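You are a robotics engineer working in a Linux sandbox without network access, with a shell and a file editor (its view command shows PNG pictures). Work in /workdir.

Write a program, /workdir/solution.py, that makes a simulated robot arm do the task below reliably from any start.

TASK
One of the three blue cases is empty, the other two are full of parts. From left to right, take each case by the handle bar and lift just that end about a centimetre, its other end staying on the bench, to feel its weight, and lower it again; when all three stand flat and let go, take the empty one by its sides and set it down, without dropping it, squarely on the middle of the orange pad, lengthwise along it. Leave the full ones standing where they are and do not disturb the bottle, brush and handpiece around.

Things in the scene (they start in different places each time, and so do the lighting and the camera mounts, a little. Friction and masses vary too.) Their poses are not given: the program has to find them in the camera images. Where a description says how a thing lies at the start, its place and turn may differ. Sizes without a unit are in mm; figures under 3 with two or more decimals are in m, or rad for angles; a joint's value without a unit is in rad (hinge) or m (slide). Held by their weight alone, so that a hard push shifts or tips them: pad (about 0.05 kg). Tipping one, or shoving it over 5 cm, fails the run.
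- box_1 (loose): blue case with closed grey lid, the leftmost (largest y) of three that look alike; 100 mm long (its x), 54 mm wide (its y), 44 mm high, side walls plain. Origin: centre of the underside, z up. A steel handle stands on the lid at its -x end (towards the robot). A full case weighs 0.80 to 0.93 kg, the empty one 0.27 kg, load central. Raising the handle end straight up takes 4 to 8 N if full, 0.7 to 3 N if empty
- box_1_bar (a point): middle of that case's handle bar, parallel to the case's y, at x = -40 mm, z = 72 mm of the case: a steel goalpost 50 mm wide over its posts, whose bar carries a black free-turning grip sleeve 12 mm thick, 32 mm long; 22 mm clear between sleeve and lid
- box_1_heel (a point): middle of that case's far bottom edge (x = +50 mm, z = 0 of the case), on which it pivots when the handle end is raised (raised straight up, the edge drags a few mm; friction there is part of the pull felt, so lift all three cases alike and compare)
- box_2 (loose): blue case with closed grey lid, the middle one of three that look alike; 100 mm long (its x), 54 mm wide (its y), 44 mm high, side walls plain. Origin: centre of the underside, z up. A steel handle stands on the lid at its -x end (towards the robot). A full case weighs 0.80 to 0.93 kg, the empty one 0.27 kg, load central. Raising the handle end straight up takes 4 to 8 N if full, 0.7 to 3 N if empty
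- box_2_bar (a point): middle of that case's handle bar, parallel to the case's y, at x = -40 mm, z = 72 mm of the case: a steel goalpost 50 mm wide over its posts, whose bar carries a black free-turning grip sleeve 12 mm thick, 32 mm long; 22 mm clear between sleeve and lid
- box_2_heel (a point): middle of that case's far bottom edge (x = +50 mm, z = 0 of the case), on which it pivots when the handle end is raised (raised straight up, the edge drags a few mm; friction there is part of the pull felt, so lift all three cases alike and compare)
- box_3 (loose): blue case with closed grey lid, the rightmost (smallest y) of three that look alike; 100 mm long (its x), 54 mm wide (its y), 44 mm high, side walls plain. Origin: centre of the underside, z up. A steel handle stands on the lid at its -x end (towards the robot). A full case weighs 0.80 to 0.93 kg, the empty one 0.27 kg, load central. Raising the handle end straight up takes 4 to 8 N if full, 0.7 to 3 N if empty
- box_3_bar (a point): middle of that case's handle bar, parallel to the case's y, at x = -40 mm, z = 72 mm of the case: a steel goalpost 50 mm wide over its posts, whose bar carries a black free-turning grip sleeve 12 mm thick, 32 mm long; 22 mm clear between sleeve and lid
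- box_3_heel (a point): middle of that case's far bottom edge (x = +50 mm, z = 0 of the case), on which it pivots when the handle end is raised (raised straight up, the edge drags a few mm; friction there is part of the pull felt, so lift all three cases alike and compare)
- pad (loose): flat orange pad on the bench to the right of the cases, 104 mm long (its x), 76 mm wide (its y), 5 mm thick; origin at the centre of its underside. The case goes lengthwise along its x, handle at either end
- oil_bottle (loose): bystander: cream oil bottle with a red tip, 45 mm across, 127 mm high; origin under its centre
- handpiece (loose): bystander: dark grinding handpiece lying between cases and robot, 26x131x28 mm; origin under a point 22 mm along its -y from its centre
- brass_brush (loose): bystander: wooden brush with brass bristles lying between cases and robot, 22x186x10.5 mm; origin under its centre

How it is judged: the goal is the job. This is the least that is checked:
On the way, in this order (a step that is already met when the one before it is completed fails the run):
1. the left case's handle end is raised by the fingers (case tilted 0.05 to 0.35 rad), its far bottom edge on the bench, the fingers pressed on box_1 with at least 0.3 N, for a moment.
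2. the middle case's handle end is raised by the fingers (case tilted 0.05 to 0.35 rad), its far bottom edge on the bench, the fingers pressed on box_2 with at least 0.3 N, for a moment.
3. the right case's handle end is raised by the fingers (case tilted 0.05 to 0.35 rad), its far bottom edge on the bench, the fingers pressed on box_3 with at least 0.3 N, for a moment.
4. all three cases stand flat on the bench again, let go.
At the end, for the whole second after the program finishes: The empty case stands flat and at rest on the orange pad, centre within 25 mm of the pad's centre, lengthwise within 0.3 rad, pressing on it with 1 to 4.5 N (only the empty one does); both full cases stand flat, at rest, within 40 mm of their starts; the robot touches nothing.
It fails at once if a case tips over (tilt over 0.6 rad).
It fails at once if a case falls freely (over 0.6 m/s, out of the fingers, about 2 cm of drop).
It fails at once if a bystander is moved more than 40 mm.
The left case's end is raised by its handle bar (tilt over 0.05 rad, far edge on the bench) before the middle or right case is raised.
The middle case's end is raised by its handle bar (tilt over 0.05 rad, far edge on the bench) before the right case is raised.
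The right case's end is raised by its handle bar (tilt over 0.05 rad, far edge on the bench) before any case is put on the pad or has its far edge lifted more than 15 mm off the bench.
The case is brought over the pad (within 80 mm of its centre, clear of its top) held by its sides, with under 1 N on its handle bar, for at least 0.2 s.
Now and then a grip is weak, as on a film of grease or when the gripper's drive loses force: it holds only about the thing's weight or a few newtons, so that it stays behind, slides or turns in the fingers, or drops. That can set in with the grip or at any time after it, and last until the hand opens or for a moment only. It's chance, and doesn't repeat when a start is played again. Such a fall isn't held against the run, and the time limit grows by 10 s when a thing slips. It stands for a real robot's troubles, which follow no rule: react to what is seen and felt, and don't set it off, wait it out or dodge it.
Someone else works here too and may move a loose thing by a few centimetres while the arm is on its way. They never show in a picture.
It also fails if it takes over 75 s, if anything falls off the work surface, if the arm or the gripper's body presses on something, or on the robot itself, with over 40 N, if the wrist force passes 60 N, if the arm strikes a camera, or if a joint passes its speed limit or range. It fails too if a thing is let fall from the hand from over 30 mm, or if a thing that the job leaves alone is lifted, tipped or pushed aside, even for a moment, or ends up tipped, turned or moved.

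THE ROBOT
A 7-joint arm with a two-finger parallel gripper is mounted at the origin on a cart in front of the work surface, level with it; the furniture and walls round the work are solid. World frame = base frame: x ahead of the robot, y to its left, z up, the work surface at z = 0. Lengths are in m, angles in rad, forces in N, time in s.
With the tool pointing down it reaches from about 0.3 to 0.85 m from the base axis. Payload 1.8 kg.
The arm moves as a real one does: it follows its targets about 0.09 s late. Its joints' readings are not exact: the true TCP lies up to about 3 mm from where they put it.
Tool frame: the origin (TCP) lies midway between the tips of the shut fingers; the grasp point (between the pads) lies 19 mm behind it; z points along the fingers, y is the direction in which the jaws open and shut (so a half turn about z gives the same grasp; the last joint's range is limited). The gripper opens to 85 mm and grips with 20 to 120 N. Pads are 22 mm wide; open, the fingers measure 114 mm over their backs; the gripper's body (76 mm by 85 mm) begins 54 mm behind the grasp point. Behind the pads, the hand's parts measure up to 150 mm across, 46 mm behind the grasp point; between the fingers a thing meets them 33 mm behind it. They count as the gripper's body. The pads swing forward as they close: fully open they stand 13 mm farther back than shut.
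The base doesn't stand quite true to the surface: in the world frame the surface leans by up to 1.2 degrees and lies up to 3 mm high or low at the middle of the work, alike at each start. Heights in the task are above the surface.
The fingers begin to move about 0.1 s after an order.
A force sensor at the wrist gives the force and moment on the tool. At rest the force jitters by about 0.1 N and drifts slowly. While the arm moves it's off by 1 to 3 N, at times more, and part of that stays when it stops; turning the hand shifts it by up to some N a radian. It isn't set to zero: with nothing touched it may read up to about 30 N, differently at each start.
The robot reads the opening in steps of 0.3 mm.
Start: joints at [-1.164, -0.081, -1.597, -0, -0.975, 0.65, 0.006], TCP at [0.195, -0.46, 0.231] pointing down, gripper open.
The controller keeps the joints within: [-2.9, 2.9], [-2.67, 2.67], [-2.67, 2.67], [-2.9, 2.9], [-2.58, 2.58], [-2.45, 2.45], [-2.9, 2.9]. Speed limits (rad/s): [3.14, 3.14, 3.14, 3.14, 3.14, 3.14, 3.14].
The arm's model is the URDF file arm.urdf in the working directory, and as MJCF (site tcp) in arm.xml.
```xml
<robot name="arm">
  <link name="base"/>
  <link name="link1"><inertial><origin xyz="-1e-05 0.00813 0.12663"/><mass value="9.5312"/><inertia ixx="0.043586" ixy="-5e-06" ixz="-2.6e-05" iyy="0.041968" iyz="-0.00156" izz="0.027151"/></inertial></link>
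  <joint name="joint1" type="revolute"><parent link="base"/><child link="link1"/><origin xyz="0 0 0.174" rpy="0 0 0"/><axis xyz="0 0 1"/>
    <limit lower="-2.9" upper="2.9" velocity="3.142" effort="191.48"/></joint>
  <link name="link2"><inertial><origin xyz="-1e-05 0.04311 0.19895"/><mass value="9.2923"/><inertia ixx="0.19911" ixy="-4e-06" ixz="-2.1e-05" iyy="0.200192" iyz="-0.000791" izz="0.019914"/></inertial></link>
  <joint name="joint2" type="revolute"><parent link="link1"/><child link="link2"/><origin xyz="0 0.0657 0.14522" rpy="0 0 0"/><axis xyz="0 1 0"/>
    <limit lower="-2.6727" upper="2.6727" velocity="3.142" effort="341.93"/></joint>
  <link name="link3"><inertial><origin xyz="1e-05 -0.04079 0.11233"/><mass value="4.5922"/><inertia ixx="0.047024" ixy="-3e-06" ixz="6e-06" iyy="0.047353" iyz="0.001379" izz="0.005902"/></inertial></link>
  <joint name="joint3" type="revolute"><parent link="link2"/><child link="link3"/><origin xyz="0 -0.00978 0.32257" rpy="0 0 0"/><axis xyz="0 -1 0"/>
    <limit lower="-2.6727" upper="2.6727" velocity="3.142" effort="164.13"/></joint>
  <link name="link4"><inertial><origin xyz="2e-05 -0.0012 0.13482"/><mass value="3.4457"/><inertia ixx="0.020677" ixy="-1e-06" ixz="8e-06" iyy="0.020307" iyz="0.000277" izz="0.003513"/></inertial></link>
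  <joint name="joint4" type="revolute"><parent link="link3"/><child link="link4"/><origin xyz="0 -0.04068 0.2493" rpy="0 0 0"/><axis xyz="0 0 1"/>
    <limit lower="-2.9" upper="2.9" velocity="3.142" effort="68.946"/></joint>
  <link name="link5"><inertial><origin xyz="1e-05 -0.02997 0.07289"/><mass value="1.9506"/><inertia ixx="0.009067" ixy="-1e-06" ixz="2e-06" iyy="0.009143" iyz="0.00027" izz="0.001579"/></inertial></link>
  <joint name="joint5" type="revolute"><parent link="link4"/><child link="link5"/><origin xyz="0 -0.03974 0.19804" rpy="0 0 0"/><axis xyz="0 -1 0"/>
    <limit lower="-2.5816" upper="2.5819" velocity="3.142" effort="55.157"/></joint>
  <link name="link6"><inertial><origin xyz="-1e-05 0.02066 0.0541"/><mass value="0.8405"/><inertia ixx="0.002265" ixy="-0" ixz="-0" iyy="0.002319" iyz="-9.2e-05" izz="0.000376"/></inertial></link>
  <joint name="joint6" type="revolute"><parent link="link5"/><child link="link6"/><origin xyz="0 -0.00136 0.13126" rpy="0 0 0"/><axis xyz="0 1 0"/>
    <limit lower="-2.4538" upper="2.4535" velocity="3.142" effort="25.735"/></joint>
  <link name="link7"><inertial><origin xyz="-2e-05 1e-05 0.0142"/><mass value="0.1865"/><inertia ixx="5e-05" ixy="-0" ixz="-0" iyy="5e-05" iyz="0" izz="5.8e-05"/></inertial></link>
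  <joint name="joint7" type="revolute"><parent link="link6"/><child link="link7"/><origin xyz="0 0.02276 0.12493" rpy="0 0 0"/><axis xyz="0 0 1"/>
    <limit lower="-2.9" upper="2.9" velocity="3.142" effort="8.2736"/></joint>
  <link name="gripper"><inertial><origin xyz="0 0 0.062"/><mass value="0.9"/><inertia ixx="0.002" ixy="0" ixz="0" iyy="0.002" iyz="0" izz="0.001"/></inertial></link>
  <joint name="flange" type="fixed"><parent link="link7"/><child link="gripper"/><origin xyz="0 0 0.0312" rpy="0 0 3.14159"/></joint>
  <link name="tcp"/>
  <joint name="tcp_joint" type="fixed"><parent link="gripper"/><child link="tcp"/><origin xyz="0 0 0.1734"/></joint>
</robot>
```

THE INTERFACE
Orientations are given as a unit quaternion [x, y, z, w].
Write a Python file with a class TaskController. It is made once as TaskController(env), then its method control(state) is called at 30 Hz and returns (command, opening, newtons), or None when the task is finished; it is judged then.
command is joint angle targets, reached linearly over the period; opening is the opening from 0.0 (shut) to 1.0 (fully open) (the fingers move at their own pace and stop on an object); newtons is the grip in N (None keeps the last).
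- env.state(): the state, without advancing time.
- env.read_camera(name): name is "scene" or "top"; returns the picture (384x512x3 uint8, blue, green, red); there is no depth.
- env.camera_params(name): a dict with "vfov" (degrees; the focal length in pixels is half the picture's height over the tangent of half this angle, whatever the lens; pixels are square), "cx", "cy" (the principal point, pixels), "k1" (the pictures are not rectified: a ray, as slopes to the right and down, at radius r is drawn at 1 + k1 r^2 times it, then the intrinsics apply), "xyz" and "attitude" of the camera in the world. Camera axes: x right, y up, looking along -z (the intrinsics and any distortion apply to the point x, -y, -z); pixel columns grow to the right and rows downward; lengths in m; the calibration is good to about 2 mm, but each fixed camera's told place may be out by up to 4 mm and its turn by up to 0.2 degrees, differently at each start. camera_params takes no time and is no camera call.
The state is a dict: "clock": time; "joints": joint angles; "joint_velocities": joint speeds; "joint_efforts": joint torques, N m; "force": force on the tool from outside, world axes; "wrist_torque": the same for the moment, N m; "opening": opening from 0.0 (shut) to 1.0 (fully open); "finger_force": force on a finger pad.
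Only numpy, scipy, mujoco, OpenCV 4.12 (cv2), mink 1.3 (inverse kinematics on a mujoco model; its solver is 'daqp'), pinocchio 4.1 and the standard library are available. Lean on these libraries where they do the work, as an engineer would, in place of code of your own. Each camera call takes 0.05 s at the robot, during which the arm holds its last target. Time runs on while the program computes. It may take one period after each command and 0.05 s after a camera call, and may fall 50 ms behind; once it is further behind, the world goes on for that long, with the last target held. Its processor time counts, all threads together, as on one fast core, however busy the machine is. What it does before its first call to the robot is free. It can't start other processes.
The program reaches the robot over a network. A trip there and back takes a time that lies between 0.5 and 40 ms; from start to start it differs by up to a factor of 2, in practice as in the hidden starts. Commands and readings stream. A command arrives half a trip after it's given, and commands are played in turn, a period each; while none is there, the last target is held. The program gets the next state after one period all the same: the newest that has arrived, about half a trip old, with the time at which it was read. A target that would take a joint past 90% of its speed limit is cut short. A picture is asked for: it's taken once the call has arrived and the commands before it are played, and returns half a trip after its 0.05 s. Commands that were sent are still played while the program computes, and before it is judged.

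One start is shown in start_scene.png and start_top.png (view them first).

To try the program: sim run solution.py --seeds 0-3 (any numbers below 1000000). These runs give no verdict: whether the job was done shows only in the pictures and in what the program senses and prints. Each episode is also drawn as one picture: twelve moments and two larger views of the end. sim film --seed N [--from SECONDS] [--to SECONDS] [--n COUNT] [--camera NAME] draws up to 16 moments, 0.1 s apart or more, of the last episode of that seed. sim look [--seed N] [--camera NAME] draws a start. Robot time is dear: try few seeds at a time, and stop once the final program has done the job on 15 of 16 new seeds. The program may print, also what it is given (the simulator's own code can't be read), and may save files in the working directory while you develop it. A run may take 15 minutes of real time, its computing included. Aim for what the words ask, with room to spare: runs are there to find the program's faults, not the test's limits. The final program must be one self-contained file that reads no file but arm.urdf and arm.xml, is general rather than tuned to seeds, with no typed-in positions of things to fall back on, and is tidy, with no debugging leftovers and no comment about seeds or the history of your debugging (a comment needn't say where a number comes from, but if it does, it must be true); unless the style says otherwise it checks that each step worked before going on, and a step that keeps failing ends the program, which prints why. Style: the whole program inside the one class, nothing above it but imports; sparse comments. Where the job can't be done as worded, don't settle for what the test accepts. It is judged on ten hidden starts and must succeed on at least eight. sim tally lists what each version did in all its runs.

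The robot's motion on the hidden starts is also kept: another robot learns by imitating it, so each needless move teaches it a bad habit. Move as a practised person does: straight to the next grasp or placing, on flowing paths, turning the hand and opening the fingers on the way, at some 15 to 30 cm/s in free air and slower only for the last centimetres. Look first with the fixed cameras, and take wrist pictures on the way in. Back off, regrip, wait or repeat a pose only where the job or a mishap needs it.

View /workdir/start_scene.png

View /workdir/start_top.png

```bash
cd /workdir; ls -la; cat arm.xml; sim --help; nproc
```

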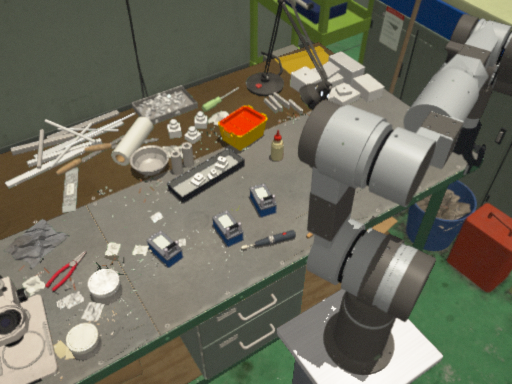

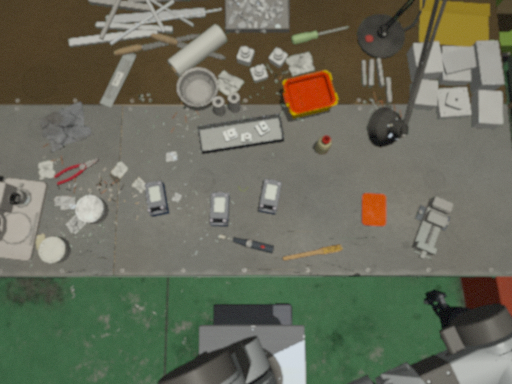

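```text
total 640
drwxr-xr-x  3 agent agent   4096 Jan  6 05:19 .
drwxr-xr-x 23 root  root    4096 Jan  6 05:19 ..
-rw-r--r--  1 agent agent   3495 Jan  1  1970 arm.urdf
-rw-r--r--  1 agent agent   2429 Jan  1  1970 arm.xml
drwxr-xr-x  2 agent agent   4096 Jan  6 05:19 pics
-rw-r--r--  1 agent agent 328911 Jan  1  1970 start_scene.png
-rw-r--r--  1 agent agent 302532 Jan  1  1970 start_top.png
<mujoco model="arm">
  <compiler angle="radian" eulerseq="XYZ"/>
  <worldbody>
    <body name="link1" pos="0 0 0.174" euler="0 0 0">
      <joint name="joint1" axis="0 0 1" range="-2.9 2.9" armature="3.29"/>
      <inertial pos="-1e-05 0.00813 0.12663" mass="9.5312" fullinertia="0.043586 0.041968 0.027151 -5e-06 -2.6e-05 -0.00156"/>
      <body name="link2" pos="0 0.0657 0.14522" euler="0 0 0">
        <joint name="joint2" axis="0 1 0" range="-2.6727 2.6727" armature="8.61"/>
        <inertial pos="-1e-05 0.04311 0.19895" mass="9.2923" fullinertia="0.19911 0.200192 0.019914 -4e-06 -2.1e-05 -0.000791"/>
        <body name="link3" pos="0 -0.00978 0.32257" euler="0 0 0">
          <joint name="joint3" axis="0 -1 0" range="-2.6727 2.6727" armature="2.92"/>
          <inertial pos="1e-05 -0.04079 0.11233" mass="4.5922" fullinertia="0.047024 0.047353 0.005902 -3e-06 6e-06 0.001379"/>
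          <body name="link4" pos="0 -0.04068 0.2493" euler="0 0 0">
            <joint name="joint4" axis="0 0 1" range="-2.9 2.9" armature="0.562"/>
            <inertial pos="2e-05 -0.0012 0.13482" mass="3.4457" fullinertia="0.020677 0.020307 0.003513 -1e-06 8e-06 0.000277"/>
            <body name="link5" pos="0 -0.03974 0.19804" euler="0 0 0">
              <joint name="joint5" axis="0 -1 0" range="-2.5816 2.5819" armature="0.531"/>
              <inertial pos="1e-05 -0.02997 0.07289" mass="1.9506" fullinertia="0.009067 0.009143 0.001579 -1e-06 2e-06 0.00027"/>
              <body name="link6" pos="0 -0.00136 0.13126" euler="0 0 0">
                <joint name="joint6" axis="0 1 0" range="-2.4538 2.4535" armature="0.187"/>
                <inertial pos="-1e-05 0.02066 0.0541" mass="0.8405" fullinertia="0.002265 0.002319 0.000376 -0 -0 -9.2e-05"/>
                <body name="link7" pos="0 0.02276 0.12493" euler="0 0 0">
                  <joint name="joint7" axis="0 0 1" range="-2.9 2.9" armature="0.0186"/>
                  <inertial pos="-2e-05 1e-05 0.0142" mass="0.1865" fullinertia="5e-05 5e-05 5.8e-05 -0 -0 0"/>
                  <body name="gripper" pos="0 0 0.0312" euler="0 0 3.14159">
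                    <inertial pos="0 0 0.062" mass="0.9" diaginertia="0.002 0.002 0.001"/>
                    <site name="tcp" pos="0 0 0.1734"/>
                  </body>
                </body>
              </body>
            </body>
          </body>
        </body>
      </body>
    </body>
  </worldbody>
</mujoco>usage: sim [-h] {run,look,film,tally} ...

positional arguments:
  {run,look,film,tally}

options:
  -h, --help            show this help message and exit
4
```

```bash
cd /workdir; for c in run look film tally; do sim $c --help; done; ls pics
cat > probe.py <<'E'
import numpy as np, cv2, pickle, time
class TaskController:
    def __init__(s, env):
        s.env=env; s.n=0
    def control(s, st):
        if s.n==0:
            print(st)
            d={}
            for c in ('scene','top'):
                print(c, s.env.camera_params(c))
                d[c]=([s.env.read_camera(c) for _ in range(3)], s.env.camera_params(c))
            import glob
            pickle.dump(d,open('/workdir/data/p%02d.pkl'%len(glob.glob('/workdir/data/p*.pkl')),'wb'))
        s.n+=1
        if s.n>2: return None
        return st['joints'],1.0,None
E
mkdir -p data; sim run probe.py --seeds 0; ls data pics
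python -c "
import cv2
a=cv2.imread('start_top.png');b=cv2.imread('start_scene.png')
cv2.imwrite('z1.png',cv2.resize(a[160:270,130:400],None,fx=5,fy=5,interpolation=cv2.INTER_CUBIC))
cv2.imwrite('z2.png',cv2.resize(b[170:280,130:310],None,fx=7,fy=7,interpolation=cv2.INTER_CUBIC))"
```

View /workdir/z1.png

View /workdir/z2.png

```text
usage: sim run [-h] [--seeds SEEDS] [--film] program

positional arguments:
  program

options:
  -h, --help     show this help message and exit
  --seeds SEEDS
  --film
usage: sim look [-h] [--seed SEED] [--camera CAMERA]

options:
  -h, --help       show this help message and exit
  --seed SEED
  --camera CAMERA
usage: sim film [-h] [--seed SEED] [--from START] [--to STOP] [--n N]
                [--camera CAMERA]

options:
  -h, --help       show this help message and exit
  --seed SEED
  --from START
  --to STOP
  --n N
  --camera CAMERA
usage: sim tally [-h] [program]

positional arguments:
  program

options:
  -h, --help  show this help message and exit
seed 0: ran (1.76 s)
  peaks (forces smoothed over 0.04 s; joint_speed as a share of its limit): {'wrist_N': 1.37, 'joint_speed': 0.02}
  printed:
    {'clock': 0.0, 'joints': array([-1.16378785e+00, -7.57385100e-02, -1.60899608e+00,  1.34503476e-03,
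           -9.77279975e-01,  6.50333614e-01,  6.21882140e-03]), 'joint_velocities': array([-2.13629985e-03,  1.93914405e-02, -3.32943241e-02,  4.77076983e-03,
           -1.17265035e-02,  8.48639447e-03, -7.47419864e-05]), 'joint_efforts': array([-2.40618983e-01, -3.40204954e+01,  3.69547831e+01, -1.78694537e+00,
            2.12296363e+00,  5.09769631e-02,  3.17891765e-02]), 'force': array([  5.0975714 ,   9.67617126, -16.19984461]), 'wrist_torque': array([ 0.29835291, -0.0256951 ,  0.075326  ]), 'finger_force': 0.0, 'opening': 0.9991803278688525}
    scene {'vfov': 41.502944583855886, 'cx': 258.3497897365236, 'cy': 193.15813892819543, 'k1': 0.044531573066908726, 'xyz': array([-0.37885116,  0.55680768,  1.21444962]), 'attitude': array([-0.18276426,  0.32409843,  0.82342751, -0.42839768])}
    top {'vfov': 47.024752788863424, 'cx': 253.80621035021514, 'cy': 190.37459855357181, 'k1': 0.013838129590344223, 'xyz': array([ 0.31639309, -0.00462225,  1.39391803]), 'attitude': array([ 0.0652553 , -0.06842484, -0.70237362,  0.70550059])}
seed 0 drawn, picture: /workdir/pics/film_1_0.png
1 run
data:
p00.pkl

pics:
film_1_0.png
```

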